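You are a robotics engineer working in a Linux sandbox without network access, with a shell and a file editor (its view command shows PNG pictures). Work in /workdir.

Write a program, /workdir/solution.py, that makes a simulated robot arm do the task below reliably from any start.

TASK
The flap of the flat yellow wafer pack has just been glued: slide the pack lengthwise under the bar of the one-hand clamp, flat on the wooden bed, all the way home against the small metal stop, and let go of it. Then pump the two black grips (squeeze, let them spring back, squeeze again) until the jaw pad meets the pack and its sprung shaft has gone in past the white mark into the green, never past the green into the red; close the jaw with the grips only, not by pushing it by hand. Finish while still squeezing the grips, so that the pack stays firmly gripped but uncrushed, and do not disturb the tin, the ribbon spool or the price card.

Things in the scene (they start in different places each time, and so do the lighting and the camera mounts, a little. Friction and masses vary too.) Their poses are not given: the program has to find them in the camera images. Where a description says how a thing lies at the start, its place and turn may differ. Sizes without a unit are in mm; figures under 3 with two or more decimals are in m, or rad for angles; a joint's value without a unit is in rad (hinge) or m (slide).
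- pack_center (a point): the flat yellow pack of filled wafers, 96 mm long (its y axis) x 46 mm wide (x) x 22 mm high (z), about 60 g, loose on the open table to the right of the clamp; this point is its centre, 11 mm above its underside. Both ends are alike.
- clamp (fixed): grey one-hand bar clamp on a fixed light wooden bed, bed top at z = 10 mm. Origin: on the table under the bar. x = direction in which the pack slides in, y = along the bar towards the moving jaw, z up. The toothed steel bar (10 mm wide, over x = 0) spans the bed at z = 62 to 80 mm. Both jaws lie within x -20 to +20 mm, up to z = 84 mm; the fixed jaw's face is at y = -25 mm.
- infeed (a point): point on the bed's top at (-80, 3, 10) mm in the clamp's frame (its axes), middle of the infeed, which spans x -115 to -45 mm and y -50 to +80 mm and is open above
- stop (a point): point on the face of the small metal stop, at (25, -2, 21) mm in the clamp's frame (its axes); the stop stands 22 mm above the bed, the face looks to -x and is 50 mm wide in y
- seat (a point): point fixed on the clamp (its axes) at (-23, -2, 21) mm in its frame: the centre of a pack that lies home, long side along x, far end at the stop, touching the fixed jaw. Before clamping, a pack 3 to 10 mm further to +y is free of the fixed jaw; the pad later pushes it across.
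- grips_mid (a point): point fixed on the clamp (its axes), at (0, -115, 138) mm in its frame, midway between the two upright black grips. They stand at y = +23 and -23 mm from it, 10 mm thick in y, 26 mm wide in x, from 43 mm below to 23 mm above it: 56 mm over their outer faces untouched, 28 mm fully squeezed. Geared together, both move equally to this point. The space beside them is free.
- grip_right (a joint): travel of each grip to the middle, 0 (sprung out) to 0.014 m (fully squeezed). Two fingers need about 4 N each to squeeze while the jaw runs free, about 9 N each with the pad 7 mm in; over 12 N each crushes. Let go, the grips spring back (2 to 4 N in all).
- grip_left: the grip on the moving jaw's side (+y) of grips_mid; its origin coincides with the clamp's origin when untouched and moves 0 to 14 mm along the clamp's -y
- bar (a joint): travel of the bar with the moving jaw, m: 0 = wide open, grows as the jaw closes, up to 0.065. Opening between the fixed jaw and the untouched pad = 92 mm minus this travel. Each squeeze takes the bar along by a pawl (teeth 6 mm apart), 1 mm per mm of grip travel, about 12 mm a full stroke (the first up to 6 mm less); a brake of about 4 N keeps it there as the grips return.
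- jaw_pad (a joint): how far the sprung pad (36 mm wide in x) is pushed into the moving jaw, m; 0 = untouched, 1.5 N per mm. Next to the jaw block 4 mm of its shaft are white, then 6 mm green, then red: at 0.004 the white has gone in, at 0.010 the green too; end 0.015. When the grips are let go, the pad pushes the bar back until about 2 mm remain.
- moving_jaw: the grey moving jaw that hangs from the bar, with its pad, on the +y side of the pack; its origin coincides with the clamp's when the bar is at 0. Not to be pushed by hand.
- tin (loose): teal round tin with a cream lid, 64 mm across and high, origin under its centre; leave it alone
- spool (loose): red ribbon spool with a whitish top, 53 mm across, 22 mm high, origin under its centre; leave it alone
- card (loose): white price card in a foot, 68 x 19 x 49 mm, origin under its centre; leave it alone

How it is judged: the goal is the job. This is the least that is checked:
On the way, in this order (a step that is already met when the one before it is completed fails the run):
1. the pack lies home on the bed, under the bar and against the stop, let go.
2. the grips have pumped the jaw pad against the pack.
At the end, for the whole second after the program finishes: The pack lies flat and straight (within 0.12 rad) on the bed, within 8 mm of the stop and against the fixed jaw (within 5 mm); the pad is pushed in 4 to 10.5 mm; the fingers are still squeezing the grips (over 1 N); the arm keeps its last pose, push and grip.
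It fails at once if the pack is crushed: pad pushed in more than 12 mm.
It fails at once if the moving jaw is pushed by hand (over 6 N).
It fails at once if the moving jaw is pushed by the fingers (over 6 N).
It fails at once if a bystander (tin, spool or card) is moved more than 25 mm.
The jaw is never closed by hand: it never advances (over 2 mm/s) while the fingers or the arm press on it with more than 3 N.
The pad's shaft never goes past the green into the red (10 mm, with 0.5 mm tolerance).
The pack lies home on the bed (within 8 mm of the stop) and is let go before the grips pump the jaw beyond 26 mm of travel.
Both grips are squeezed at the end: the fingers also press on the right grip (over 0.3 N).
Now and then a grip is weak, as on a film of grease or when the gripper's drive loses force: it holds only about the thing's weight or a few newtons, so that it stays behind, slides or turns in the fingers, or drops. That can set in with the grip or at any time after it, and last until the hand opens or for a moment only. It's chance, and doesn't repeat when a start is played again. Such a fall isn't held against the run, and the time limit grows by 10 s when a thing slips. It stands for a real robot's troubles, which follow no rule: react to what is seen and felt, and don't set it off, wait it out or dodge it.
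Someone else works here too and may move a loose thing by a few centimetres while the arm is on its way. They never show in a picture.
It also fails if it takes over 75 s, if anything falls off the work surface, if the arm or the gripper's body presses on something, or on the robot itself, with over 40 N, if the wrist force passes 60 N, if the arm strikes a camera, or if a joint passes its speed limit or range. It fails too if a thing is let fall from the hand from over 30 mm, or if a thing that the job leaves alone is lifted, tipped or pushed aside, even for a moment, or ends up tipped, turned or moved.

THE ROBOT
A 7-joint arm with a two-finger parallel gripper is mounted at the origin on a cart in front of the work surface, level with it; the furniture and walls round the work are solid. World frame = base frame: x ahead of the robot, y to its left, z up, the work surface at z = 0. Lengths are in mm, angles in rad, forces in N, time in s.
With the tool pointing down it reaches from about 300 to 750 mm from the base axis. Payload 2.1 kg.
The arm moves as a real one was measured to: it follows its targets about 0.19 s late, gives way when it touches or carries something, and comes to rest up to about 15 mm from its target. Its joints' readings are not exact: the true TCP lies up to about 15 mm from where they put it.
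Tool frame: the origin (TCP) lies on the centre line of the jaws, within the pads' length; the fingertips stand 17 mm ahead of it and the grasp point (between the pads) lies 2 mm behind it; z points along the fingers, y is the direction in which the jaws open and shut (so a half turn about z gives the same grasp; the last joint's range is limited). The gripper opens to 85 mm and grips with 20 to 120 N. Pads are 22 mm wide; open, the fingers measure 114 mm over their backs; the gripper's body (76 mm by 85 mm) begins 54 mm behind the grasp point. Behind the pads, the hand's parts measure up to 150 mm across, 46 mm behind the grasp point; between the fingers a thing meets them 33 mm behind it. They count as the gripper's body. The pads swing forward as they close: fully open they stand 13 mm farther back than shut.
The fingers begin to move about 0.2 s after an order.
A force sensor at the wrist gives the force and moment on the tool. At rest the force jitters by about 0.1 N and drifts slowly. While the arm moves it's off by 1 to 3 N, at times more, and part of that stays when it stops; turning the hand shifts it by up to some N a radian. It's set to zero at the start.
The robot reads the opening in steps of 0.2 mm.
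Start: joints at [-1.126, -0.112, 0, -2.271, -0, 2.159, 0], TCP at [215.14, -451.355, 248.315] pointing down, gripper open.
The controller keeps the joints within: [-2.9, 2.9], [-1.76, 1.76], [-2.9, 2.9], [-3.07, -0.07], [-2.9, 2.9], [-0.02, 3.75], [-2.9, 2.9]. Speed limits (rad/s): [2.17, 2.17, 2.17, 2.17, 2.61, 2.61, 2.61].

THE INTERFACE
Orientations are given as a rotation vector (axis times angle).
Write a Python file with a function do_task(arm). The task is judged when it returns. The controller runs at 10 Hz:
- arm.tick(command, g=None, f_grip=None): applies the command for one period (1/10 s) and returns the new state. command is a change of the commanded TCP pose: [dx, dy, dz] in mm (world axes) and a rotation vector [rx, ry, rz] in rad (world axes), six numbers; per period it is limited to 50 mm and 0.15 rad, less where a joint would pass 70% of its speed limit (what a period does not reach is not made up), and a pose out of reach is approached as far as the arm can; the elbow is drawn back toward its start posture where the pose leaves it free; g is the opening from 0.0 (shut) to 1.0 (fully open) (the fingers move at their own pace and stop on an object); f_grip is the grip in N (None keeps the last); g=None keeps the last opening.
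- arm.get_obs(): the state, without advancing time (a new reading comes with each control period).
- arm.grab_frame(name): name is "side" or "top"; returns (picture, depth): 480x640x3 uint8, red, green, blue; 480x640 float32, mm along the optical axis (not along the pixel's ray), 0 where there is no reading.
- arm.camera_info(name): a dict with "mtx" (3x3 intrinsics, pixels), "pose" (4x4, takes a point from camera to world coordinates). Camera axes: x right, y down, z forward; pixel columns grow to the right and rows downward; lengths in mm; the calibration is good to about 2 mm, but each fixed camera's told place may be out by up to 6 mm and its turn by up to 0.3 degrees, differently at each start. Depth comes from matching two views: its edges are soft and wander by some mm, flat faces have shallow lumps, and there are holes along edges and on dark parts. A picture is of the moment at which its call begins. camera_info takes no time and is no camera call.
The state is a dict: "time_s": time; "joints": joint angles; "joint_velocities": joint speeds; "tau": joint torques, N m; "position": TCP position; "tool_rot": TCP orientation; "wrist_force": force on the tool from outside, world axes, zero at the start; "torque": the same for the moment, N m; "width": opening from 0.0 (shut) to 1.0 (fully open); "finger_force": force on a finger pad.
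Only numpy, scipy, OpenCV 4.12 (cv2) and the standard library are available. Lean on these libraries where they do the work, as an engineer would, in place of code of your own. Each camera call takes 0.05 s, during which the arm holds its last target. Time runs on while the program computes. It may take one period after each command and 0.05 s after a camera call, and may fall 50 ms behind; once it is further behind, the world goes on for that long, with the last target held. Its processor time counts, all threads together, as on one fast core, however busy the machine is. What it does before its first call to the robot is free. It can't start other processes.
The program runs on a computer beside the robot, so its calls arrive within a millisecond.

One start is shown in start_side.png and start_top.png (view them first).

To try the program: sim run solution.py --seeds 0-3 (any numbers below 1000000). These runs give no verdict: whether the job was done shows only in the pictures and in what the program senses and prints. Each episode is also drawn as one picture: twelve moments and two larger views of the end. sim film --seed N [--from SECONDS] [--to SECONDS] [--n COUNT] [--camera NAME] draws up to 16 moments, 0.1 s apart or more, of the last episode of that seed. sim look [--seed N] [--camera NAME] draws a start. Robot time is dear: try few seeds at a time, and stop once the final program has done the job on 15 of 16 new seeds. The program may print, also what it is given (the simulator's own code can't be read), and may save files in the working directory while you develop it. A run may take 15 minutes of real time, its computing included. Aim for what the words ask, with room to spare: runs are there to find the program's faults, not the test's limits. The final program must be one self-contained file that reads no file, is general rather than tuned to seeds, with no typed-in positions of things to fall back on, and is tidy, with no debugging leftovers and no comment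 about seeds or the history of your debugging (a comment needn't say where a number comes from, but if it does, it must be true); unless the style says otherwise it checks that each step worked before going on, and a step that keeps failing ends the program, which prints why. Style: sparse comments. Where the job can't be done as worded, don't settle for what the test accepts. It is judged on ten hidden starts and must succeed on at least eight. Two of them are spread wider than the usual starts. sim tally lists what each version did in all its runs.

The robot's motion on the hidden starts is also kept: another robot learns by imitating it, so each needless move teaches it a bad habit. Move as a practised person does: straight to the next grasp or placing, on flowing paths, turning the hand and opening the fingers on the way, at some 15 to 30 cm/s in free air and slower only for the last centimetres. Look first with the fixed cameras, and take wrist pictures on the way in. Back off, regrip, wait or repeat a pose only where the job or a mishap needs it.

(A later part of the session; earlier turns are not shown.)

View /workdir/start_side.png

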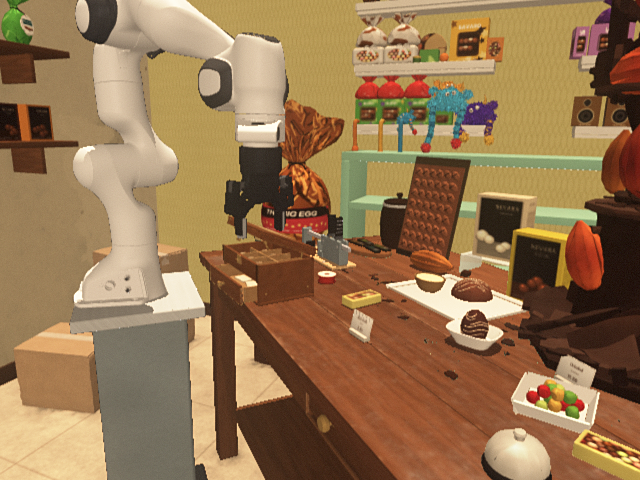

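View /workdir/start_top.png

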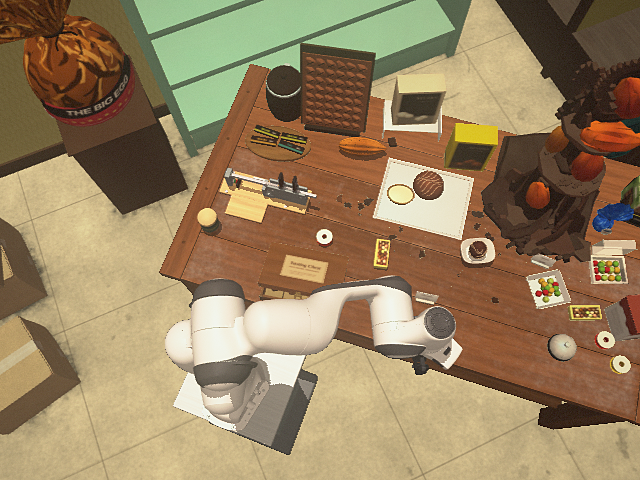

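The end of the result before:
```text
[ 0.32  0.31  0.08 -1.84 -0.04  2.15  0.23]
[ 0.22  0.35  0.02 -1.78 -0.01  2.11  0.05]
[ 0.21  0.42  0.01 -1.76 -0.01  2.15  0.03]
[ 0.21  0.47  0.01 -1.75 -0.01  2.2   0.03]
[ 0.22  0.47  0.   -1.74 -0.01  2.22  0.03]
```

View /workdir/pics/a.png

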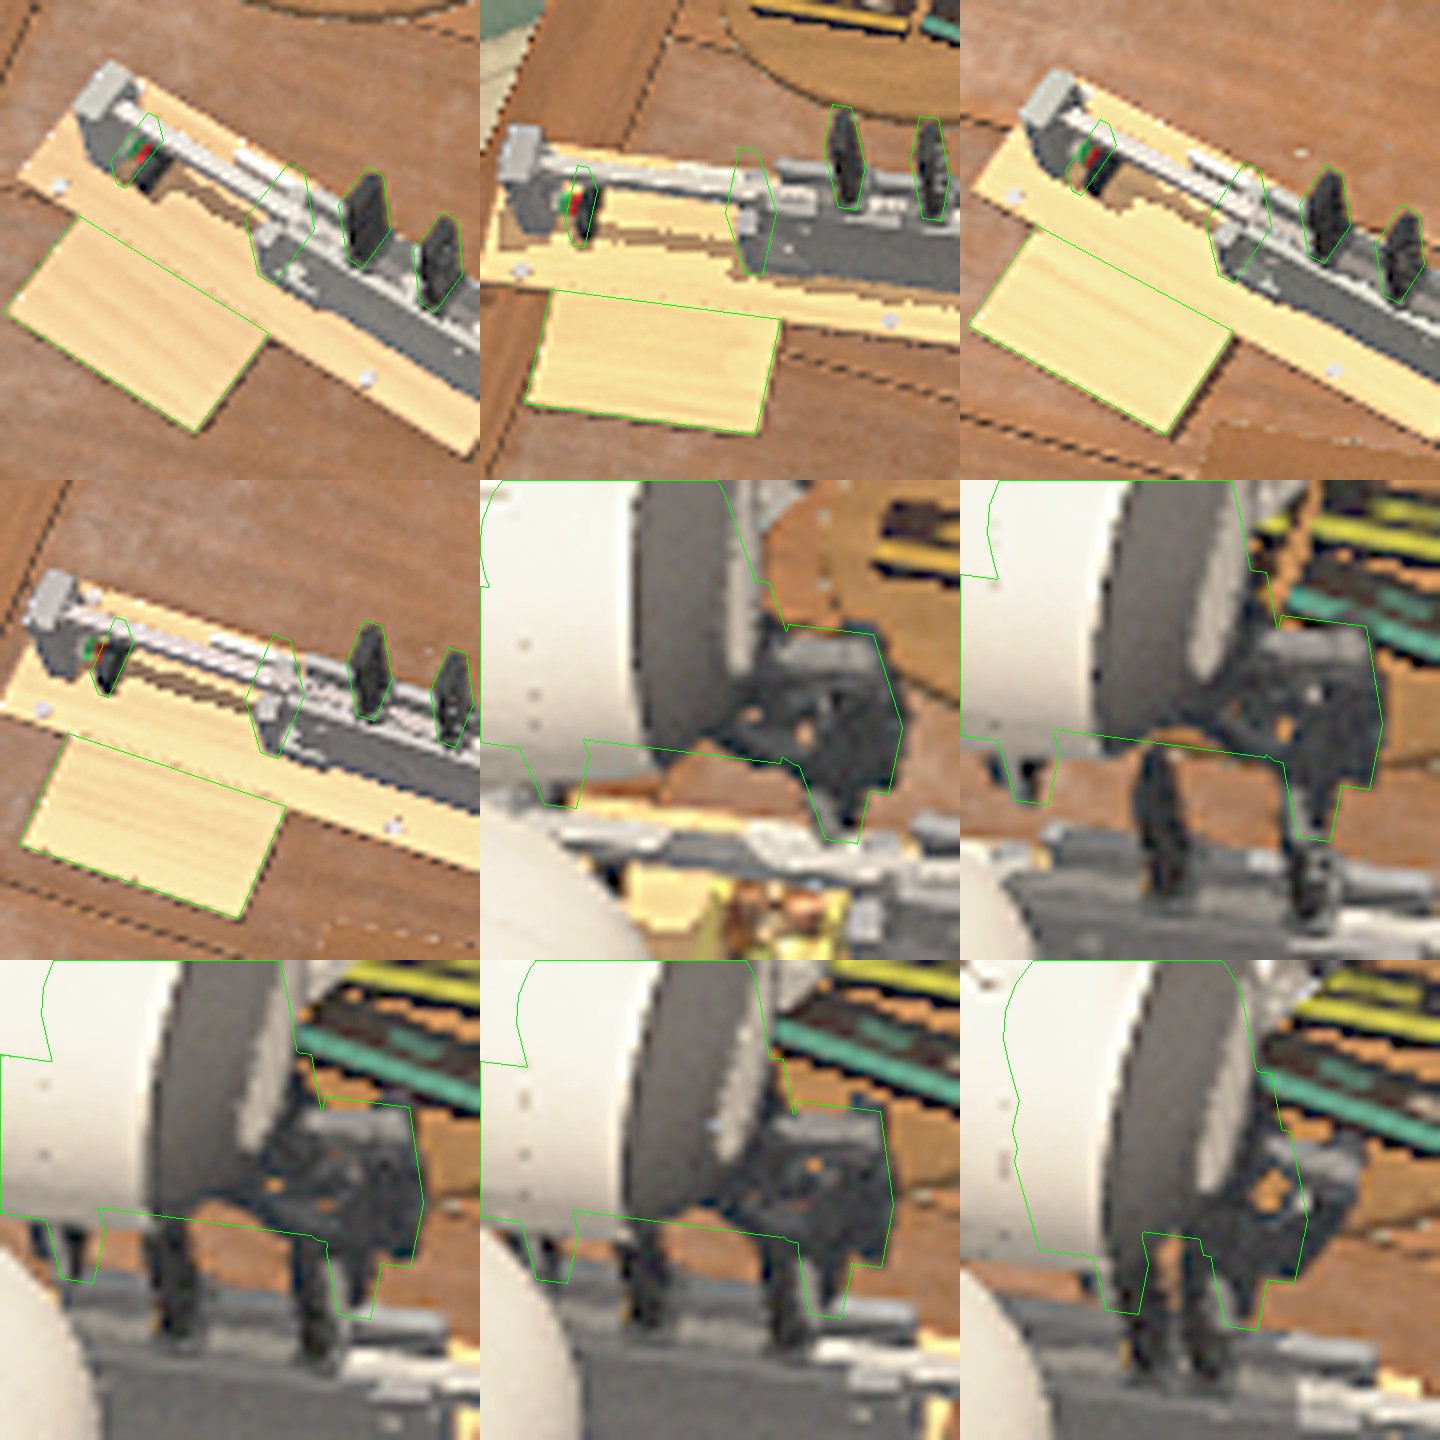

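```bash
cd /workdir; python3 - <<'E'
s=open('solution.py').read()
def rep(a,b):
    global s
    assert s.count(a)==1,a
    s=s.replace(a,b)
def between(a,b,new):
    global s
    i=s.index(a);j=s.index(b,i);s=s[:i]+new+s[j:]
rep("ENTRY_X, ENTRY_Y, LANE_Y = -104.0, 10.0, 3.5","ENTRY_X, ENTRY_Y, LANE_Y = -75.0, 11.0, 3.5\nHAND_LIMIT_X = -42.0")
rep("PICK_OPENING = 66.0\nGRIP_FORCE = 45.0","PICK_OPENING = 70.0\nGRIP_FORCE, LEAST_FORCE = 45.0, 20.0")
between("    finger = [box(9","PACK_LABEL",'''    finger = [box(9, 42, 52, -42, -2) + swing, box(11, 43, 68, -98, -42) + swing,
              np.vstack([box(4, 38, 50, -47, -39) + swing, box(4, 10, 24, -79, -71)])]
    return finger + [part * (1, -1, 1) for part in finger] + [box(15, -36, 36, -111, -58), drum(35, -111, -155)]


FLANGE = drum(35, -155, -165)
WRIST_CAP = drum(33.8, 0) @ np.array([[1, 0, 0.24], [0, 1, 0], [0, 0, 1]]) + (7, 2.5, -337)
''')
between("def arch(","def box(",'''def arch(start, end, height, rise=20, drop=25, sweep=130):
    """Straight up by rise, over at height, straight down by drop."""
    a, b = start.copy(), end.copy()
    a[2], b[2] = max(height, start[2]), max(height, end[2] + drop)
    share = min(0.5, sweep / (np.linalg.norm((b - a)[:2]) + 1))
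    return np.vstack([start, bend(start + min(rise, a[2] - start[2]) * UP, a, a + share * (b - a)),
                      bend(b + share * (a - b), b, end + drop * UP), end])


''')
between("def yellowness","def paleness",'''def yellowness(rgb, least=0.06):
    r, g, b = cv2.split(rgb.astype(np.float32))
    return np.clip((g - b - 1.1 * np.abs(r - g) - least * g) / (0.2 * g + 8), 0, 1)


''')
rep('"""Best pose of a flat template that is painted in (polygon, value) layers."""','"""(score, pose) of a flat template that is painted in (polygon, value) layers."""')
rep("    return np.array(max(matches)[1:])","    score, *pose = max(matches)\n    return score, np.array(pose)")
rep("    guess = match_plan(cam, image, REACH","    _, guess = match_plan(cam, image, REACH")
between("def pack_from_above","def match_pack",'''def pack_from_above(cam, low, high, floor):
    image = yellowness(cam.rgb, 0.17 if floor else 0.06)  # the bed is yellowish itself
    layers = [(SQUARE * (PACK[:2] + grow), value) for grow, value in ((24, -1), (6, 0), (-3, 1), (-20, -1))]
    score, guess = match_plan(cam, image, low, high, floor + 0.8 * PACK[2], 4, layers, np.arange(-8, 8) * np.pi / 16)
    return fit_pack(cam, image, guess, floor) if score > 0.15 else (guess, 0.0)


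''')
rep("def align_on_pack",'''def pack_droop(cam, hand, overhang):
    """How far the held pack has swung nose down; 0 if it is level or hidden."""
    angles = np.radians(np.arange(0, 85, 12))
    scores = []
    for angle in angles:
        body, label = (hand.carried(Rotation.from_euler("y", -angle).apply(
            part * (1, -1, -1) + (overhang, 0, GRASP_Z - PACK[2] / 2))) for part in (CUBE * PACK, PACK_LABEL))
        scores.append(match_solid(cam, yellowness, [body], [label], 4, 2)[0])
    return angles[np.argmax(scores)] if max(scores) > max(0.22, scores[0] + 0.08) else 0.0


def align_on_pack''')
rep('''        self.trim[:3] = np.clip(self.trim[:3] + 0.25 * miss, -18, 18)
        if len(free):
            self.trim[3:] = np.clip(self.trim[3:] + 0.2 * turn, -0.05, 0.05)''','''        gain = np.interp(self.speed, (80, 220), (0.28, 0.1))
        self.trim[:3] = np.clip(self.trim[:3] + gain * miss, -18, 18)
        if len(free):
            self.trim[3:] = np.clip(self.trim[3:] + 0.7 * gain * turn, -0.05, 0.05)''')
rep("self.width > opening - 10","self.width > opening - 12")
between("class Job:","def do_task",'''class Job:
    def __init__(self, arm):
        self.hand = Hand(arm)
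        self.top, self.side = Camera(arm, "top"), Camera(arm, "side")
        self.start = self.hand.aim
        self.clamp = self.pack = self.obstacles = None
        self.floor = 0.0
        self.overhang = OVERHANG
        self.side_aligned = self.seated = False
        self.sightings = {}

    def run(self):
        self.survey()
        for _ in range(6):
            try:
                if self.pack is None:
                    self.find_pack()
                if not self.seated:
                    self.pick()
                    if not self.in_lane(self.pack):
                        self.carry()
                    self.slide_home()
                self.go_to_grips()
                return self.pump()
            except Mishap as mishap:
                print(f"At {self.hand.time:.1f} s: {mishap}")
                self.hand.open(PICK_OPENING)
        raise Failure("the pack could not be brought home")

    def at_clamp(self, x, y, z):
        return hand_pose(self.clamp, x, y, z)

    def on_clamp(self, pack):
        x, y, _ = within(self.clamp, (*pack[:2], 0))
        return x, y, nearest_half_turn(pack[2] - self.clamp[2], 0)

    def in_lane(self, pack):
        x, y, yaw = self.on_clamp(pack)
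        return -100 < x < 0 and -8 < y < 30 and abs(yaw) < 0.3

    def is_home(self, pack):
        x, y, yaw = self.on_clamp(pack)
        return abs(x - SEAT_X - 2) < 7 and -8 < y < 17 and abs(yaw) < 0.15

    # ------------------------------------------------------------ looking

    def survey(self):
        self.top.snap()
        self.side.snap()
        self.clamp, share = find_clamp(self.top)
        if share < 0.5:
            raise Failure("the clamp is not in sight")
        grips = [(x, GRIPS_Y + y, GRIPS_TOP) for x in (-13, 13) for y in (-28, 28)]
        self.obstacles = np.vstack([self.top.obstacles(), place(self.clamp, grips)])
        self.spot_pack()

    def pack_on_bed(self):
        centre = place(self.clamp, (-60, 10, 0))[:2]
        return pack_from_above(self.top, centre - 55, centre + 55, BED_Z)

    def spot_pack(self):
        pose, share = pack_from_above(self.top, REACH_LOW, REACH_HIGH, 0)
        on_bed = cv2.pointPolygonTest(BED.astype(np.float32), self.on_clamp(pose)[:2], False) > 0
        if share > 0.5 and not on_bed:
            self.pack, self.floor = pose, 0.0
            self.side_aligned = self.side_aligned or align_on_pack(self.side, pose)
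            return True
        pose, share = self.pack_on_bed()
        if share > 0.35:
            self.pack, self.floor, self.seated = pose, BED_Z, self.is_home(pose)
        return share > 0.35

    def find_pack(self):
        """Draw the arm out of the top camera's way until it sees the pack."""
        self.seated = False
        for lookout in (self.at_clamp(-70, 60, 200), self.start):
            for i, _ in enumerate(self.hand.follow(arch(self.hand.aim, lookout, 215, rise=110, drop=0))):
                if i % 3 == 2:
                    self.top.snap()
                    if self.spot_pack():
                        return
        raise Failure("the pack is not in sight")

    def pack_has_moved(self, cam):
        if self.floor:
            return False
        if cam is self.top:
            pose, share = pack_from_above(cam, self.pack[:2] - 90, self.pack[:2] + 90, 0)
            trusted = share > 0.6
        else:
            pose, share = pack_from_side(cam, self.pack)
            trusted = share > 0.3 and match_pack(cam, pose, 1)[0] > match_pack(cam, self.pack, 1)[0] + 0.04
        pose[2] = nearest_half_turn(pose[2], self.pack[2])
        moved = trusted and np.linalg.norm((pose - self.pack) * (1, 1, 40)) > 5
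        if moved:
            self.pack = pose
        return moved

    def sight_hand(self, cam):
        """Correct the hand's offset from a picture taken at its last reading."""
        hand = self.hand
        if cam is self.top:
            parts, holes = [hand.carried(WRIST_CAP @ rot_z(hand.joints[6]))], []
        else:
            parts, holes = [hand.carried(part) for part in gripper_shape(hand.width)], [hand.carried(FLANGE)]
        centre = parts[-1].mean(0)
        feature = coloured_like(cam, centre - (0, 0, 8), 50 if cam is self.top else 70)
        score, shift = match_solid(cam, feature, parts, holes, 14)
        if score < 0.36:
            return
        jacobian = cam.jacobian(centre)
        self.sightings[cam.name] = jacobian, shift + jacobian @ hand.offset[:3]
        inertia = np.diag([0.02, 0.02, 0.02 if "side" in self.sightings else 1.0])
        rows, values = zip(*self.sightings.values(), (inertia, inertia @ hand.offset[:3]))
        hand.offset[:3] = np.linalg.lstsq(np.vstack(rows), np.concatenate(values), rcond=None)[0]

    def glance(self, tick):
        """On every second tick take a picture, mostly with the side camera."""
        if tick % 2:
            return None
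        cam = self.side if tick % 6 and self.side_aligned else self.top
        cam.snap()
        return cam

    # ------------------------------------------------------------ planning

    def tallest(self, pose, ahead, half_x, half_y):
        x, y, z = within(pose, self.obstacles).T
        return z[(np.abs(x - ahead) < half_x) & (np.abs(y) < half_y)].max(initial=0)

    def clear_arch(self, end, lowest, hang=GRASP_Z, drop=25):
        """The lowest arch on which the hand, and what hangs from it, clears everything seen."""
        start = self.hand.aim
        needed = [max(self.tallest(pose, self.overhang, 68, 55) + hang + 25, self.tallest(pose, 0, 55, 95) - 20)
                  for pose in np.linspace(start, end, 24)]
        length = np.linalg.norm((end - start)[:2])
        for height in np.arange(lowest, 300, 10):
            path = arch(start, end, height, drop=drop)
            dense = np.linspace(path[:-1], path[1:], 12).reshape(-1, 4)
            gone = np.linalg.norm(dense[:, :2] - start[:2], axis=1)
            clear = dense[:, 2] > np.interp(gone, np.linspace(0, length, len(needed)), needed)
            if np.all(clear | (gone < 45) | (gone > length - 45)):
                break
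        return path

    def grasp_pose(self):
        """Across the pack's near end, or further along it if that end is hemmed in."""
        self.pack[2] = nearest_half_turn(self.pack[2], self.clamp[2] / 2)
        for self.overhang in np.linspace(OVERHANG, -OVERHANG, 5):
            pose = hand_pose(self.pack, -self.overhang, 0, self.floor + GRASP_Z)
            if self.in_lane(self.pack) or self.tallest(pose, 0, 20, 68) < pose[2] + 40:
                return pose
        self.overhang = OVERHANG
        return hand_pose(self.pack, -OVERHANG, 0, self.floor + GRASP_Z)

    # ------------------------------------------------------------ the pack

    def approach(self, goal):
        """Bring the open fingers round the pack. False if it was moved meanwhile."""
        hand = self.hand
        _, aside, _ = within(goal, hand.aim[:3])
        if abs(aside) < 7 and np.linalg.norm((goal - hand.aim) * (1, 1, 2, 250)) < 45:
            path = np.array([hand.aim, goal])
        else:
            path = self.clear_arch(goal, np.clip(hand.aim[2], goal[2] + 50, 125), drop=35)
        rest = hand.mean_force()
        for tick, _ in enumerate(hand.follow(path)):
            if hand.force[2] - rest[2] > 9:
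                self.pack = None
                hand.travel(np.array([hand.aim, hand.pose + 25 * UP]))
                raise Mishap("the fingers met something on the way down")
            cam = self.glance(tick)
            if cam is self.top or (cam and not self.floor):
                self.sight_hand(cam)
                if self.pack_has_moved(cam):
                    return False
        return True

    def pick(self):
        hand = self.hand
        hand.opening, hand.grip = PICK_OPENING, GRIP_FORCE
        if not any(self.approach(self.grasp_pose()) for _ in range(6)):
            raise Failure("the pack does not stay in one place")
        self.sightings.clear()
        hand.opening = 0.0
        hand.step()
        hand.step()
        for _ in range(6):
            hand.hold()
            if hand.squeeze > GRIP_FORCE / 2:
                break
        if abs(hand.width - PACK[1]) > 4:
            self.pack = None
            raise Mishap("the fingers missed the pack")
        if hand.squeeze < GRIP_FORCE / 4:
            raise Mishap("the grip is too weak")

    def check_held(self):
        if self.hand.width < PACK[1] - 6:
            self.pack = None
            raise Mishap("the pack slipped out of the fingers")

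    def carry(self):
        hand = self.hand
        origin = hand.aim
        entry = self.at_clamp(ENTRY_X - self.overhang, ENTRY_Y, BED_Z + GRASP_Z)
        for tick, _ in enumerate(hand.follow(self.clear_arch(entry + 4 * UP, 100), end_speed=25)):
            self.check_held()
            cam = self.glance(tick)
            if cam is self.top:
                self.sight_hand(cam)
            elif cam and pack_droop(cam, hand, self.overhang) > 0.3:
                if np.linalg.norm((hand.aim - entry)[:2]) < np.linalg.norm((hand.aim - origin)[:2]):
                    return self.lay_down(entry)
                self.lay_down(origin)
                raise Mishap("the pack swung down in the fingers")

    def lay_down(self, goal):
        """Stand the hanging pack on its nose and draw the hand back and down until it lies flat."""
        hand = self.hand
        length = self.overhang + PACK[0] / 2
        angles = np.linspace(np.pi / 2, np.arcsin(GRASP_Z / max(length, 2 * GRASP_Z)), 15)
        arc = length * np.c_[-np.cos(angles), 0 * angles, np.sin(angles)]
        arc = np.array([hand_pose(goal, *p) for p in arc - arc[-1] + (0, 0, goal[2])])
        for tick, _ in enumerate(hand.follow(self.clear_arch(arc[0], arc[0, 2] + 25, length, 15), end_speed=40)):
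            self.check_held()
            if tick % 6 == 5:
                self.top.snap()
                self.sight_hand(self.top)
        hand.grip = LEAST_FORCE
        for _ in hand.follow(arc, top_speed=70):
            self.check_held()
            if hand.force[2] > 25:
                self.pack = None
                hand.hold(hand.pose)
                raise Mishap("the pack does not lie down")
        hand.grip = GRIP_FORCE
        hand.hold()
        hand.hold()

    def slide_home(self):
        """Slide the pack along the bed until the stop is felt, and let go."""
        hand, axes = self.hand, rot_z(self.clamp[2])
        home_x = SEAT_X - self.overhang
        rest = hand.mean_force()
        rest[2] = min(rest[2], 0.5)
        x, y, z = within(self.clamp, hand.aim[:3])
        turn, lane = hand.aim[3] - self.clamp[2], LANE_Y
        reached = within(self.clamp, hand.pose[:3])[0]
        for tick in range(70):
            self.check_held()
            _, aside, support = (hand.force - rest) @ axes
            lane += 0.8 * (aside > 2)
            x += min(1.5 + tick, np.clip(0.3 * (home_x - x), 2.2, 5))
            y += np.clip(lane - y, -1, 1) * (0.7 if abs(lane - y) < 8 else 2)
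            z = max(z + np.clip(0.7 * (support - 1.2), -1.5, 1.5), BED_Z + GRASP_Z - 8)
            turn -= np.clip(turn, -0.04, 0.04)
            hand.step(self.at_clamp(x, y, z) + (0, 0, 0, turn), free=axes.T[1:2])
            push, _, support = (hand.force - rest) @ axes
            push += 0.6 * max(support, 0)  # less the friction on the bed
            before, reached = reached, within(self.clamp, hand.pose[:3])[0]
            near = reached > home_x - 10
            blocked = reached - before < 0.8 and (push < (-2.2 if near else -5) or x - reached > 30)
            if blocked or reached > HAND_LIMIT_X:
                break
        self.seated = blocked and near
        hand.opening = PICK_OPENING
        hand.trim[:3] -= axes[:, 0] * (axes[:, 0] @ hand.trim[:3])
        hand.hold(self.at_clamp(reached, y, z))
        hand.open(PICK_OPENING)

    # ------------------------------------------------------------ the clamp

    def go_to_grips(self):
        """Rise off the pack, check on the way that it lies home, and straddle the grips."""
        hand = self.hand
        goal = self.at_clamp(0, GRIPS_Y, GRIPS_TOP - 14)
        backed_off = hand_pose(hand.aim, -10, 0, hand.aim[2] + 40)
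        path = np.vstack([hand.aim, arch(backed_off, goal, GRIPS_TOP + 50, rise=90, drop=35)])
        views = []
        for tick, _ in enumerate(hand.follow(path)):
            _, y, z = within(self.clamp, hand.pose[:3])
            if z > 100:
                hand.opening = FULL_OPENING
            if z > 120 and y > -40:
                self.top.snap()
                views.append(self.pack_on_bed())
            elif views:
                pose, share = max(views, key=lambda view: view[1])
                views = []
                if not (self.is_home(pose) if share > 0.3 else self.seated):
                    self.pack = None
                    raise Mishap("the pack is not home")
            elif z > 120 and tick % 3 == 0:
                self.top.snap()
                self.sight_hand(self.top)
            if y < -80 and hand.force[2] > 12:
                hand.travel(np.array([hand.aim, hand.pose + 25 * UP]))
                raise Mishap("the fingers landed on the grips")

    def pump(self):
        """Squeeze until the fingers feel the pad's spring at the middle of the green."""
        hand = self.hand
        across = rot_z(self.clamp[2])[:, 1]
        hand.opening, hand.grip = GRIPS_OUT + 12, LEAST_FORCE
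        hand.step()
        hand.step()
        rest = hand.mean_force()
        idle, kept = None, 0.0

        def work(opening):
            """One period, giving way sideways so that both fingers share the load."""
            hand.opening = opening
            hand.hold(hand.aim + np.r_[across, 0] * np.clip(0.6 * imbalance(), -1.5, 1.5))

        def imbalance():
            return (hand.force - rest) @ across

        def load():
            return hand.squeeze - GRIP_RATE * (GRIPS_OUT - hand.width)

        def pad():
            return 0.0 if idle is None else max(load() - idle, 0) / PAD_RATE

        for _ in range(12):
            limit, loads, still = GRIPS_IN + 1, [], 0
            for _ in range(40):
                if pad() > 1 or hand.width - limit < 0.4:
                    limit = hand.width - 2 * (PAD_TARGET - pad()) if still > 2 else max(
                        limit, hand.width - 2 * (PAD_TARGET - pad()))
                # The fingers answer two periods late: never order more than the pad could take.
                safe = hand.width - 2 * (PAD_TARGET - kept) if hand.width < GRIPS_OUT else GRIPS_OUT - 8
                work(min(hand.opening, max(hand.opening - 4, limit, safe, GRIPS_IN + 1)))
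                loads.append(load())
                still = still + 1 if hand.width - hand.opening < 0.5 else 0
                if still and hand.width < GRIPS_IN + 1.6 and pad() < PAD_TARGET - 1.2:
                    break
                if still > 2 and pad() > PAD_TARGET + 3:
                    raise Failure("the jaw has met something hard")
                if still > 2 and pad() > PAD_TARGET - 1.2 and abs(imbalance()) < hand.squeeze / 2:
                    print(f"Clamped after {hand.time:.1f} s, with the pad about {pad():.1f} mm in.")
                    return
            kept = min(max(kept, pad()), 3.0)
            if idle is None and hand.width < GRIPS_IN + 1.6:
                idle = np.clip(np.median(loads[-3:]), 2.2, 4.0)
            for _ in range(12):
                work(GRIPS_OUT + 5)
                if hand.width > GRIPS_OUT - 2:
                    break
        raise Failure("pumping does not press the pad into the green")


''')
rep("FULL_OPENING = 85.0\n","GRIP_RATE = 0.038  # N on each finger per mm of closing, from the grips' return spring\nFULL_OPENING = 85.0\n")
open('solution.py','w').write(s)
E
bash go.sh 3; python3 lg.py 3 | tr -s ' '
```

```text
seed 3: ran (20.1 s, 0.05 s of it while the program computed)
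  peaks (forces smoothed over 0.04 s; joint_speed as a share of its limit): {'wrist_N': 9.89, 'joint_speed': 0.33}; upsets: ['pack was moved 25 mm at 0.9 s']
  printed:
    Clamped after 18.6 s, with the pad about 6.5 mm in.
seed 3 drawn, picture: /workdir/pics/film_13_3.png
[528.636, 175.267, 0.04] [478.866, -299.345, -0.435]
 find_clamp (array([528.64, 175.27, 0.04]), np.float64(0.8716216216216216))
 pack_from_above (array([ 491.21, -319.92, -0.43]), np.float64(0.7285714285714285))
 align_on_pack True
pick 0.20 [ 216.7 -449.9 246.3] [ 214.9 -450.9 247.2] o [0. 0. 0.] [ 2 1 -5] F [ 0. -0.1 0.1] g 70 85.1 0.0
 pack_from_above (array([ 491.21, -319.97, -0.43]), np.float64(0.7285714285714285))
pick 0.35 [ 229. -442.8 240.3] [ 214.7 -447.8 247. ] o [-0.4 2.8 -0. ] [ 2 1 -39] F [-0.6 -0.3 -0. ] g 70 79.4 0.0
pick 0.45 [ 242.7 -434.8 233.5] [ 217.7 -445.6 245.6] o [-0.4 2.8 -0. ] [ 5 3 -69] F [-1.4 -0.9 0. ] g 70 70.1 0.0
 pack_from_side (array([ 491.08, -319.65, -0.41]), np.float64(0.6046511627906976))
pick 0.60 [ 270.9 -418.7 212.6] [ 236. -438.4 228.9] o [ 3.1 1.5 -10.2] [ 8 8 -108] F [-0.9 0.5 0.9] g 70 69.9 0.0
pick 0.70 [ 290.1 -407.3 206. ] [ 250.9 -429.8 222.3] o [ 3.1 1.5 -10.2] [ 7 10 -119] F [-0.8 0. 0.5] g 70 69.9 0.0
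 pack_from_side (array([ 491.11, -319.48, -0.41]), np.float64(0.627906976744186))
pick 0.85 [ 319.6 -390.2 195.1] [ 279.3 -410.9 210.9] o [ 2. 1.8 -9.6] [ 6 12 -123] F [ 0.2 3. -1.1] g 70 69.9 0.0
pick 0.95 [ 339.2 -378.8 186. ] [ 298.8 -399.2 203.9] o [ 2. 1.8 -9.6] [ 4 12 -122] F [-0.6 0. -0.3] g 70 69.9 0.0
 pack_from_above (array([ 513.21, -289.92, -1.96]), 0.0)
pick 1.10 [ 368.5 -361.8 171.1] [ 329.6 -380. 191.3] o [ 1.6 2.1 -9.7] [ 3 9 -122] F [ 0.8 0.8 -1. ] g 70 69.9 0.0
pick 1.20 [ 387.6 -350.7 159.9] [ 347.8 -368.3 182.2] o [ 1.6 2.1 -9.7] [ 3 5 -121] F [-0.7 -0.4 -0.2] g 70 69.9 0.0
 pack_from_side (array([ 478.87, -299.35, -0.43]), np.float64(0.6705882352941176))
pick 1.35 [ 410.3 -326.8 147.1] [ 374.7 -348.3 165.5] o [ 0.6 2.4 -9.7] [ 7 0 -119] F [-0.5 -0.2 1.1] g 70 69.9 0.0
 pack_from_above (array([ 480.87, -301.35, -0.39]), 0.0)
pick 1.50 [ 431.9 -305.1 131.4] [ 396.9 -329.2 150.2] o [-0.4 2.4 -9.9] [ 10 1 -116] F [-1.3 0.5 -1.6] g 70 69.9 0.0
pick 1.60 [ 441.5 -295.6 115.2] [ 411.8 -315.7 141.1] o [-0.4 2.4 -9.9] [ 8 1 -95] F [-1.4 -0.8 2.2] g 70 69.9 0.0
 pack_from_side (array([ 478.36, -299.14, -0.42]), np.float64(0.6235294117647059))
pick 1.75 [ 448.5 -288.6 88.5] [ 432.1 -295.2 124.1] o [-0.9 2.5 -9.3] [ 7 0 -50] F [0.7 0.7 0.9] g 70 69.9 0.0
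pick 1.85 [ 450.2 -286.8 72.3] [ 440.1 -287.9 109.8] o [-0.9 2.5 -9.3] [ 5 -1 -25] F [-0.5 -0.6 1. ] g 70 69.9 0.0
 pack_from_side (array([ 478.64, -299.69, -0.44]), np.float64(0.5882352941176471))
pick 2.00 [ 450.8 -286.3 51.8] [ 445.2 -282.2 82.8] o [-1.5 2.7 -9.3] [ 9 -1 1] F [-1. 1.4 0.1] g 70 69.9 0.0
pick 2.10 [ 450.8 -286.3 41. ] [ 446.3 -282.5 66.8] o [-1.5 2.7 -9.3] [11 -1 9] F [-1.7 0.4 0.3] g 70 69.9 0.0
 pack_from_above (array([ 476.87, -301.35, -0.39]), 0.0)
pick 2.25 [ 450.8 -286.3 28.9] [ 445.4 -285.8 45.6] o [-2.6 1.9 -9.3] [13 1 12] F [-0.5 0.5 -0.4] g 70 69.9 0.0
pick 2.35 [ 450.8 -286.3 23.7] [ 446.2 -287. 35.7] o [-2.6 1.9 -9.3] [13 1 12] F [-0.6 0.7 -0.3] g 70 69.9 0.0
 pack_from_side (array([ 477.82, -299.61, -0.43]), np.float64(0.5882352941176471))
pick 2.50 [ 450.8 -286.3 20. ] [ 447.6 -287.3 25.9] o [-3.5 2. -8.5] [11 1 10] F [-1. -0.3 -0.7] g 70 69.9 0.0
pick 2.60 [ 450.8 -286.3 20. ] [ 449.4 -287.2 22.1] o [-3.5 2. -8.5] [10 1 9] F [-0.8 0.3 -0.9] g 70 69.9 0.0
 pack_from_side (array([ 477.74, -299.75, -0.43]), np.float64(0.5882352941176471))
pick 2.75 [ 450.7 -286.3 20. ] [ 451.7 -287.2 19.9] o [-3.6 2. -8.5] [7 1 7] F [-0.8 0.3 -0.4] g 0 69.9 0.0
pick 2.85 [ 450.7 -286.3 20. ] [ 452.6 -287.2 20.1] o [-3.6 2. -8.5] [4 1 6] F [-0.5 0.2 -0.1] g 0 69.9 0.0
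pick 2.95 [ 450.7 -286.3 20. ] [ 453.1 -287.5 20.2] o [-3.6 2. -8.5] [2 1 5] F [-0.9 0.2 -0.3] g 0 57.0 0.0
pick 3.05 [ 450.7 -286.3 20. ] [ 453.6 -287.9 20.8] o [-3.6 2. -8.5] [-1 0 5] F [ 0.3 -1.1 1.4] g 0 44.9 49.2
carr 3.15 [ -96.3 -458.1 20. ] [ -92.9 -460.4 21.3] o [-3.6 2. -8.5] [-4 0 5] F [-0.7 0.3 -0.7] g 0 44.9 49.2
carr 3.30 [ -96.3 -458.1 23.7] [ -94.8 -460.3 20.8] o [-4.8 2.5 -8.5] [-5 3 6] F [-0.9 0.3 -0.9] g 0 44.9 49.2
carr 3.40 [ -96.3 -458.1 35.3] [ -94.9 -460.4 20.7] o [-4.8 2.5 -8.5] [-6 3 6] F [-1.1 0.3 -0.7] g 0 44.9 49.2
 pack_droop 0.0
carr 3.55 [ -96.3 -457.5 63.9] [ -93.5 -461.3 23. ] o [-4.8 2.5 -8.5] [-9 0 6] F [-1.3 1.2 -1.5] g 0 44.9 49.2
carr 3.65 [ -96.3 -455.7 89.8] [ -91.5 -463.1 31. ] o [-4.8 2.5 -8.5] [-14 -6 1] F [-0.4 -0.1 -2.4] g 0 44.9 49.2
 pack_droop 0.0
carr 3.80 [ -96.5 -449.4 129.7] [ -89.2 -465.6 61.1] o [-4.8 2.5 -8.5] [-21 -8 -16] F [ 0.2 1. -1.6] g 0 44.9 49.2
carr 3.90 [ -96.6 -442. 155.6] [ -88.7 -464.7 88. ] o [-4.8 2.5 -8.5] [-23 -6 -25] F [-0.5 -0.1 -1.5] g 0 44.9 49.2
carr 4.05 [ -97. -424.4 191.8] [ -86.7 -457.8 135.8] o [-3.6 2. -8.5] [-26 -8 -37] F [-0.7 -0.9 0.9] g 0 44.9 49.2
carr 4.15 [ -97.3 -407.1 212.1] [ -87.2 -447.9 164.2] o [-3.6 2. -8.5] [-26 -7 -45] F [-0.2 -0.8 -1.6] g 0 44.9 49.2
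 pack_droop 0.0
carr 4.30 [ -98. -373.2 232.6] [ -86.6 -424.7 203.7] o [-3.6 2. -8.5] [-23 -7 -56] F [ 0.3 -0.6 1.1] g 0 44.9 49.2
carr 4.40 [ -98.6 -347.5 238.8] [ -86.7 -404.4 222.1] o [-3.6 2. -8.5] [-20 -7 -59] F [-0.3 -1.1 0.3] g 0 44.9 49.2
 pack_droop 0.0
carr 4.55 [ -99.4 -307.8 240. ] [ -87.1 -364.4 239.3] o [-3.6 2. -8.5] [-15 -7 -49] F [-0.8 1.9 0.8] g 0 44.9 49.2
carr 4.65 [ -99.9 -281.4 240. ] [ -88.3 -337.5 243. ] o [-3.6 2. -8.5] [-12 -7 -45] F [-0.7 -0.4 0.7] g 0 44.9 49.2
carr 4.80 [-100.8 -241.7 240. ] [ -90.9 -294.3 241.7] o [-3.3 1.3 -8.5] [ -9 -2 -40] F [-1.1 1. -2.8] g 0 44.9 49.2
carr 4.90 [-101.3 -215.2 240. ] [ -93.2 -267.7 240.1] o [-3.3 1.3 -8.5] [ -7 1 -41] F [-1.7 0.8 -1.5] g 0 44.9 49.2
 pack_droop 0.0
carr 5.05 [-102.1 -175.5 240. ] [ -96. -225.6 238.8] o [-3.3 1.3 -8.5] [ -7 2 -41] F [-1.1 0.1 -1.5] g 0 44.9 49.2
carr 5.15 [-102.7 -149.1 240. ] [ -97.6 -200.2 238.9] o [-3.3 1.3 -8.5] [ -6 0 -42] F [-0.7 -0.5 -0.2] g 0 44.9 49.2
 pack_droop 0.0
carr 5.30 [-103.5 -109.4 239.7] [ -99.8 -159.3 239.3] o [-3.3 1.3 -8.5] [ -7 -2 -43] F [-0.5 0.7 -1.7] g 0 44.9 49.2
carr 5.40 [-104. -83.2 236. ] [-101.3 -134.2 239.5] o [-3.3 1.3 -8.5] [ -7 -4 -44] F [-0.9 0.2 0.2] g 0 44.9 49.2
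carr 5.55 [-104.8 -47. 220.1] [-107.9 -96.6 238.1] o [-5.9 -1.5 -8.5] [ -9 -3 -41] F [-0.1 0.3 -1.6] g 0 44.9 49.2
carr 5.65 [-105.2 -27.3 202.2] [-111.8 -73.1 234.9] o [-5.9 -1.5 -8.5] [-13 1 -38] F [-1.1 0. 1.7] g 0 44.9 49.2
 pack_droop 0.0
carr 5.80 [-105.6 -7. 168.8] [-115.5 -36.8 219.4] o [-5.9 -1.5 -8.5] [-13 1 -26] F [-2.2 1.5 -0.6] g 0 44.9 49.2
carr 5.90 [-105.8 0.7 146.5] [-116. -19.4 202.2] o [-5.9 -1.5 -8.5] [ -6 -2 -22] F [-3.1 1.8 0.6] g 0 44.9 49.2
 pack_droop 0.0
carr 6.05 [-105.9 7.1 116. ] [-116.8 -3.5 166.3] o [-5.9 -1.5 -8.5] [ -2 3 -14] F [-2.7 0.3 -0.4] g 0 44.9 49.2
carr 6.15 [-106. 9.3 98.1] [-115.6 1. 143.8] o [-5.9 -1.5 -8.5] [ -2 5 -11] F [-1.9 -0.4 -1. ] g 0 44.9 49.2
carr 6.30 [-106. 10.7 75.3] [-117. 4.3 110.9] o [-8.2 -3.5 -8.5] [-1 11 -7] F [-2.4 0.9 -1.4] g 0 44.9 49.2
carr 6.40 [-106. 10.9 62.9] [-115.6 6.3 93.5] o [-8.2 -3.5 -8.5] [-1 11 -5] F [-0.4 1.5 -1.8] g 0 44.9 49.2
 pack_droop 0.0
carr 6.55 [-106. 11. 48.5] [-115.1 7.9 69.9] o [-8.2 -3.5 -8.5] [ 1 12 -4] F [-2. 0.6 -1.7] g 0 44.9 49.2
carr 6.65 [-106. 11. 41.7] [-114.6 8.4 58.3] o [-8.2 -3.5 -8.5] [ 1 13 -3] F [-1.2 1.2 -1.5] g 0 44.9 49.2
 pack_droop 0.0
carr 6.80 [-106. 11. 36.1] [-112.7 9.2 44.8] o [-8.2 -3.5 -8.5] [ 2 12 -3] F [-1.3 0.1 -1.6] g 0 44.9 49.2
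carr 6.90 [-106. 11. 34.] [-110.9 10. 39.3] o [-8.2 -3.5 -8.5] [ 2 12 -3] F [-1.3 0.2 -1.4] g 0 44.9 49.2
slid 7.05 [-104.8 8.2 33.2] [-108.1 9.1 34.6] o [-8.4 -5.6 -8.5] [ 2 9 -2] F [-1.2 0.3 -0.8] g 0 44.9 49.2
slid 7.15 [-102.3 7.5 32.9] [-106.1 9.6 33.5] o [-8.4 -5.6 -8.5] [ 2 8 -2] F [-1.1 0.3 -1.4] g 0 44.9 49.2
slid 7.25 [-98.8 6.8 32.1] [-103.6 9.3 33.4] o [-8.4 -5.6 -8.5] [ 1 5 -3] F [-1.3 0.3 -0.8] g 0 44.9 49.2
slid 7.35 [-94.3 6.1 31.7] [-100.6 8.6 33.5] o [-8.4 -5.6 -8.5] [ 0 2 -6] F [-1.9 0.3 -0.6] g 0 44.9 49.2
slid 7.45 [-89.3 5.4 31.4] [-97.1 7.8 33.6] o [-8.4 -5.6 -8.5] [-1 -1 -9] F [-1.7 0.5 -0.6] g 0 44.9 49.2
slid 7.55 [-84.3 4.7 31.2] [-92.7 7. 33.5] o [-8.4 -5.6 -8.5] [ -1 -5 -13] F [-1.3 0.1 -1.2] g 0 44.9 49.2
slid 7.65 [-79.3 4. 30.6] [-87.6 6.3 33.3] o [-8.4 -5.6 -8.5] [ 0 -8 -15] F [-1.9 0. -0.6] g 0 44.9 49.2
slid 7.75 [-74.3 3.7 30.4] [-82.1 5.4 32.8] o [-8.4 -5.6 -8.5] [ 0 -12 -13] F [-1.8 0.3 -0.8] g 0 44.9 49.2
slid 7.85 [-69.3 3.5 30.1] [-76.5 4.5 32.2] o [-8.4 -5.6 -8.5] [ 1 -15 -10] F [-1.9 -0.7 -0.4] g 0 44.9 49.2
slid 7.95 [-64.7 3.5 30. ] [-70.7 3.9 31.5] o [-8.4 -5.6 -8.5] [ 2 -19 -6] F [-1.8 0.4 -0.2] g 0 44.9 49.2
slid 8.05 [-61.5 3.5 30.1] [-64.9 3.6 30.9] o [-8.4 -5.6 -8.5] [ 3 -22 -2] F [-1.2 -0.1 -0.5] g 0 44.9 49.2
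slid 8.15 [-59.3 3.5 30. ] [-60. 3.4 30.6] o [-8.4 -5.6 -8.5] [ 3 -23 1] F [-1.5 0.1 0.1] g 0 44.9 49.3
slid 8.25 [-57.1 3.5 30.2] [-56.4 3.4 30.6] o [-8.4 -5.6 -8.5] [ 2 -21 3] F [-1.9 0.5 -0.2] g 0 44.9 49.3
slid 8.35 [-54.9 3.5 30.3] [-53.7 3.6 30.6] o [-8.4 -5.6 -8.5] [ 1 -17 4] F [-1.2 0.1 -0.4] g 0 44.9 49.2
slid 8.45 [-52.7 3.5 30.3] [-51.5 3.7 30.6] o [-8.4 -5.6 -8.5] [ 0 -12 4] F [-1.6 0.1 -0. ] g 0 44.9 49.3
slid 8.55 [-50.5 3.5 30.4] [-51.1 3.7 30.5] o [-8.4 -5.6 -8.5] [-2 -4 3] F [-3.4 0.1 0. ] g 0 44.9 49.3
slid 8.65 [-48.3 3.5 30.7] [-50.9 3.8 30.6] o [-8.4 -5.6 -8.5] [-3 2 2] F [-5. 0.2 1.7] g 0 44.9 49.5
slid 8.75 [-46.1 3.5 32. ] [-50.8 3.9 30.8] o [-8.4 -5.6 -8.5] [-4 7 0] F [-6.1 0.2 1.8] g 0 44.9 49.5
slid 8.85 [-50.8 3.5 32. ] [-50.7 4. 31.1] o [-8.4 -5.6 -8.5] [-5 11 -1] F [-5.8 -0. 1.5] g 70 44.9 49.4
slid 8.95 [-50.8 3.5 32. ] [-50.9 4.1 30.9] o [-8.4 -5.6 -8.5] [-5 12 -2] F [-3.1 -0.5 2. ] g 70 44.9 49.5
slid 9.05 [-50.8 3.5 32. ] [-51.1 4.2 30.8] o [-8.4 -5.6 -8.5] [-5 12 0] F [-1.3 0.6 -0.4] g 70 58.0 0.0
slid 9.15 [-50.8 3.5 32. ] [-51.2 4.4 30.6] o [-8.4 -5.6 -8.5] [-6 12 1] F [-1.4 0.2 -0.2] g 70 69.7 0.0
go_t 9.25 [-51. 3.5 32.7] [-51.4 4.5 30.5] o [-8.4 -5.6 -8.5] [-6 13 2] F [-1.6 0.3 -0.1] g 70 69.9 0.0
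go_t 9.35 [-52.8 3.5 40.2] [-51.5 4.6 30.4] o [-8.4 -5.6 -8.5] [-6 13 2] F [-1.7 0.3 -0.1] g 70 69.9 0.0
go_t 9.45 [-56.2 3.5 53.5] [-51.4 4.9 30.7] o [-8.4 -5.6 -8.5] [-4 13 2] F [-2. -0.2 -0.6] g 70 69.9 0.0
go_t 9.55 [-60.8 3.5 72.6] [-49.8 6.1 34.8] o [-8.4 -5.6 -8.5] [0 8 1] F [-1.3 -0.2 -0.7] g 70 69.9 0.0
go_t 9.65 [-60.8 3.5 98.1] [-49.1 6.8 45.4] o [-8.4 -5.6 -8.5] [2 4 0] F [-1.9 0.1 -1.5] g 70 69.9 0.0
go_t 9.75 [-60.8 3.5 125.1] [-49.2 6.6 64.4] o [-8.4 -5.6 -8.5] [1 3 0] F [-0.3 0.6 -0.9] g 70 69.9 0.0
go_t 9.85 [-60.8 3.5 152.1] [-49.6 5.9 90.8] o [-8.4 -5.6 -8.5] [-1 1 0] F [-0.6 -1. -0.1] g 70 69.9 0.0
go_t 9.95 [-59.7 1.3 178.8] [-51.3 4.8 121.1] o [-8.4 -5.6 -8.5] [-4 -3 -1] F [-1.2 -0.1 -0.1] g 70 69.9 0.0
 pack_from_above (array([507.57, 178.94, 0.05]), np.float64(0.44285714285714284))
go_t 10.10 [-47. -23.5 205.8] [-54.2 2.1 165.9] o [-8.4 -5.6 -8.5] [ -6 -11 -1] F [-1.5 1.9 0.9] g 85 69.9 0.0
 pack_from_above (array([507.48, 178.84, 0.04]), np.float64(0.5714285714285714))
go_t 10.25 [-30.5 -55.6 211. ] [-51.7 -12.5 198.6] o [-8.4 -5.6 -8.5] [ -9 -17 2] F [-1.5 0.5 1.2] g 85 75.8 0.0
 pack_from_above (array([507.89, 179.17, 0.05]), np.float64(0.5571428571428572))
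go_t 10.40 [-16.1 -83.6 208.8] [-40.3 -41.3 214.6] o [-8.4 -5.6 -8.5] [ -9 -21 1] F [-1.4 1.2 0.1] g 85 85.1 0.0
go_t 10.50 [ -8.1 -99.2 204.2] [-31.8 -64.4 216.8] o [-8.4 -5.6 -8.5] [ -8 -22 0] F [-3.2 0.5 1.4] g 85 85.1 0.0
go_t 10.60 [ -2.1 -110.8 195.3] [-23.4 -87.6 214.5] o [-8.4 -5.6 -8.5] [ -8 -19 -2] F [-1.3 -1.3 0.4] g 85 85.1 0.0
go_t 10.75 [ 0.1 -113.5 176.7] [ -12.8 -107.4 203.9] o [-6.2 -1.1 -8.5] [-9 -2 -5] F [-0.5 -0.3 -0.6] g 85 85.1 0.0
go_t 10.85 [ -0. -115. 166.3] [ -10.7 -113.6 193.2] o [-6.2 -1.1 -8.5] [-9 10 -4] F [-0.5 0.2 -0.4] g 85 85.1 0.0
go_t 10.95 [ -0. -115. 158.2] [ -8.8 -114.9 180. ] o [-6.2 -1.1 -8.5] [-8 17 -1] F [-1.1 0.2 -0.4] g 85 85.1 0.0
go_t 11.10 [ -0. -115. 150.3] [ -6.7 -114.8 162.2] o [-7.1 -1.5 -8.5] [-8 22 1] F [-1.2 0.3 -0.9] g 85 85.1 0.0
go_t 11.20 [ -0. -115. 147.9] [ -4.9 -114.4 154.4] o [-7.1 -1.5 -8.5] [-7 22 1] F [-1.1 0.9 -0.3] g 85 85.1 0.0
go_t 11.30 [ -0. -115. 147.] [ -2.9 -114.1 149.2] o [-7.1 -1.5 -8.5] [-5 18 1] F [-1.6 0.2 -1.1] g 85 85.1 0.0
11.45 -115.0 [ -0.9 -113.7 146.2] F [-1.8 0.4 -0.5] g 68.0 85.1 0.00
11.55 -115.0 [ 0. -113.5 146.4] F [-1.6 0.3 -0.1] g 68.0 85.1 0.00
11.65 -115.0 [ 1. -113.4 146.9] F [-1.3 0. -0.2] g 64.0 72.9 0.00
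11.75 -115.1 [ 1.6 -113.2 147.1] F [-1.5 0.1 -0.4] g 60.0 68.1 0.00
11.85 -115.2 [ 1.9 -113.2 147.2] F [-1.5 0.2 -0.3] g 56.0 64.0 0.00
11.95 -115.3 [ 2. -113.2 147.3] F [-1.4 0.2 -0.4] g 52.0 60.0 0.00
12.05 -115.3 [ 2.3 -114.2 147.5] F [-2.2 -1.2 0.5] g 48.0 56.0 0.60
12.15 -116.2 [ 2.6 -115.2 147.7] F [-1.9 -0. 0.7] g 44.0 51.9 1.02
12.25 -116.4 [ 2.9 -115.1 147.9] F [-2.9 -0.3 2.1] g 40.0 48.1 1.45
12.35 -116.8 [ 3.1 -115.1 148.5] F [-5.8 0. 3. ] g 36.0 44.0 3.49
12.45 -116.9 [ 3.3 -115.1 148.9] F [-5.8 0. 2.6] g 32.0 40.0 3.65
12.55 -117.1 [ 3.4 -115.2 149.3] F [-6.1 0.1 3.2] g 29.0 36.2 3.81
12.65 -117.3 [ 3.5 -115.2 149.6] F [-6.2 0.2 3.5] g 29.0 32.1 3.96
12.75 -117.3 [ 3.6 -115.2 149.8] F [-6.8 -0.1 4.3] g 29.0 29.1 4.07
12.85 -117.6 [ 3.6 -115.2 149.8] F [-6.7 -0.1 4.6] g 61.0 29.1 4.07
12.95 -117.8 [ 3.6 -115.2 149.8] F [-6.7 0. 4.4] g 61.0 29.1 4.05
13.05 -118.0 [ 3.3 -115.2 149.2] F [-1.3 0.6 -1.1] g 61.0 42.2 0.56
13.15 -117.8 [ 3.2 -115.2 148.8] F [-1.5 0.3 -0.4] g 61.0 57.0 0.00
13.25 -117.8 [ 3.2 -115.3 148.8] F [-1.4 0.2 -0.1] g 57.0 61.0 0.00
13.35 -117.8 [ 3.2 -115.3 148.8] F [-1.4 0.2 0.1] g 53.0 61.0 0.00
13.45 -117.9 [ 3.2 -115.4 148.8] F [-1.5 0.3 -0.3] g 49.0 57.0 0.00
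13.55 -117.9 [ 3.4 -115.2 149. ] F [-4.5 0.9 4.2] g 48.0 53.1 3.02
13.65 -117.6 [ 3.7 -115.2 149.5] F [-5.2 0.7 3.5] g 44.0 49.1 3.31
13.75 -117.3 [ 3.7 -115.2 149.6] F [-5.5 0.3 4.9] g 40.0 48.1 3.36
13.85 -117.3 [ 3.9 -115.2 150. ] F [-5.2 0.3 3.7] g 36.0 44.0 3.50
13.95 -117.3 [ 4. -115.2 150.5] F [-5.4 0.7 3.6] g 32.0 40.0 3.65
14.05 -117.1 [ 4.1 -115.2 150.8] F [-5.6 0.7 4.2] g 29.0 36.2 3.81
14.15 -116.8 [ 4.2 -115.2 151.1] F [-5.8 0.5 4.5] g 29.0 32.1 3.96
14.25 -116.7 [ 4.3 -115.2 151.3] F [-6.1 0.4 4.9] g 29.0 29.1 4.08
14.35 -116.6 [ 4.3 -115.2 151.3] F [-6. -0. 5.4] g 61.0 29.1 4.07
14.45 -116.8 [ 4.3 -115.2 151.3] F [-6.2 0.2 5.2] g 61.0 29.1 4.06
14.55 -116.9 [ 4. -115.2 150.5] F [-1.1 0.7 -1. ] g 61.0 42.2 0.56
14.65 -116.7 [ 3.7 -115.2 149.5] F [-1.5 0.1 -0.3] g 61.0 57.0 0.00
14.75 -116.8 [ 3.6 -115.3 149.3] F [-1.5 0.5 -0.2] g 57.0 61.0 0.00
14.85 -116.6 [ 3.6 -115.3 149.3] F [-1.7 0.3 -0.1] g 53.0 61.0 0.00
14.95 -116.7 [ 3.6 -115.3 149.3] F [-1.5 0.3 -0.2] g 49.0 57.0 0.00
15.05 -116.6 [ 3.8 -115.2 149.5] F [-4.4 -0.1 4.2] g 48.0 53.1 2.93
15.15 -116.9 [ 4. -115.2 150. ] F [-5.3 0.2 4.1] g 44.0 49.1 3.31
15.25 -117.0 [ 4.1 -115.2 150.1] F [-5.6 0. 5. ] g 40.0 48.1 3.36
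15.35 -117.1 [ 4.3 -115.2 150.5] F [-5.1 0.3 3.9] g 36.0 44.0 3.51
15.45 -117.1 [ 4.4 -115.2 150.9] F [-5.4 0.3 3.8] g 32.0 40.0 3.65
15.55 -117.1 [ 4.5 -115.2 151.2] F [-5.2 0.3 4.1] g 29.0 36.2 3.81
15.65 -117.1 [ 4.6 -115.2 151.6] F [-5.3 0.4 4.6] g 29.0 32.1 3.96
15.75 -117.0 [ 4.7 -115.2 151.8] F [-5.9 0.2 5.2] g 29.0 29.1 4.08
15.85 -117.1 [ 4.7 -115.2 151.8] F [-6. 0.2 5.6] g 61.0 29.1 4.07
15.95 -117.1 [ 4.7 -115.2 151.8] F [-6. 0.2 5.5] g 61.0 29.1 4.07
16.05 -117.2 [ 4.4 -115.2 150.8] F [-1.2 0.6 -1.3] g 61.0 42.2 0.56
16.15 -117.0 [ 4. -115.3 149.7] F [-1.4 0.3 -0.4] g 61.0 57.0 0.00
16.25 -117.0 [ 3.9 -115.3 149.4] F [-1.4 0.2 -0.3] g 57.0 61.0 0.00
16.35 -117.1 [ 3.9 -115.3 149.4] F [-1.3 0.3 -0.2] g 53.0 61.0 0.00
16.45 -117.1 [ 3.9 -115.3 149.4] F [-1.4 0.2 0. ] g 49.0 57.0 0.00
16.55 -117.2 [ 4.1 -115.2 149.5] F [-4.1 0.3 4.3] g 48.0 53.1 2.96
16.65 -117.1 [ 4.3 -115.2 150.1] F [-5.3 0.2 4.1] g 44.0 49.1 3.32
16.75 -117.2 [ 4.3 -115.2 150.1] F [-5.3 0.1 4.9] g 40.0 48.1 3.36
16.85 -117.3 [ 4.5 -115.2 150.6] F [-5. 0.2 3.8] g 36.0 44.0 3.53
16.95 -117.4 [ 4.6 -115.2 151. ] F [-5.4 0.5 4. ] g 32.0 40.0 3.66
17.05 -117.2 [ 4.7 -115.2 151.3] F [-5.3 0.4 4.3] g 29.0 36.2 3.81
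17.15 -117.2 [ 4.9 -115.2 151.7] F [-5.3 0.2 4.1] g 29.0 32.1 3.96
17.25 -117.2 [ 4.9 -115.2 151.9] F [-6.2 0.3 5.3] g 29.0 29.1 4.89
17.35 -117.2 [ 4.9 -115.2 151.9] F [-6. 0.2 5.7] g 61.0 29.1 4.88
17.45 -117.3 [ 4.9 -115.2 151.9] F [-6. 0.2 5.5] g 61.0 29.1 4.87
17.55 -117.3 [ 4.6 -115.2 150.9] F [-1.2 0.5 -1. ] g 61.0 42.2 0.56
17.65 -117.2 [ 4.2 -115.3 149.8] F [-1.2 0.1 -0.3] g 61.0 57.0 0.00
17.75 -117.3 [ 4.1 -115.4 149.4] F [-1.3 0.2 -0.2] g 57.0 61.0 0.00
17.85 -117.4 [ 4.1 -115.4 149.4] F [-1.4 0.5 0.1] g 53.0 61.0 0.00
17.95 -117.3 [ 4.1 -115.5 149.4] F [-1.4 0.4 -0. ] g 49.0 57.0 0.00
18.05 -117.2 [ 4.3 -115.2 149.6] F [-4.4 0.9 4.1] g 48.0 53.1 3.84
18.15 -116.9 [ 4.4 -115.2 150.2] F [-4.6 0.1 3.6] g 44.0 49.1 5.44
18.25 -117.0 [ 4.5 -115.2 150.4] F [-5.6 -0.1 4.5] g 40.8 48.1 5.84
18.35 -117.2 [ 4.4 -115.2 151. ] F [-3.7 0.8 3.4] g 40.8 44.2 7.32
18.45 -116.9 [ 4.5 -115.2 151.5] F [-4.2 0.6 4.3] g 40.8 41.0 8.57
18.55 -116.8 [ 4.5 -115.2 151.5] F [-4.2 0.1 4.5] g 40.8 41.0 8.48
18.65 -116.9 [ 4.5 -115.2 151.5] F [-4.2 0. 4.6] g 40.8 41.0 8.47
```

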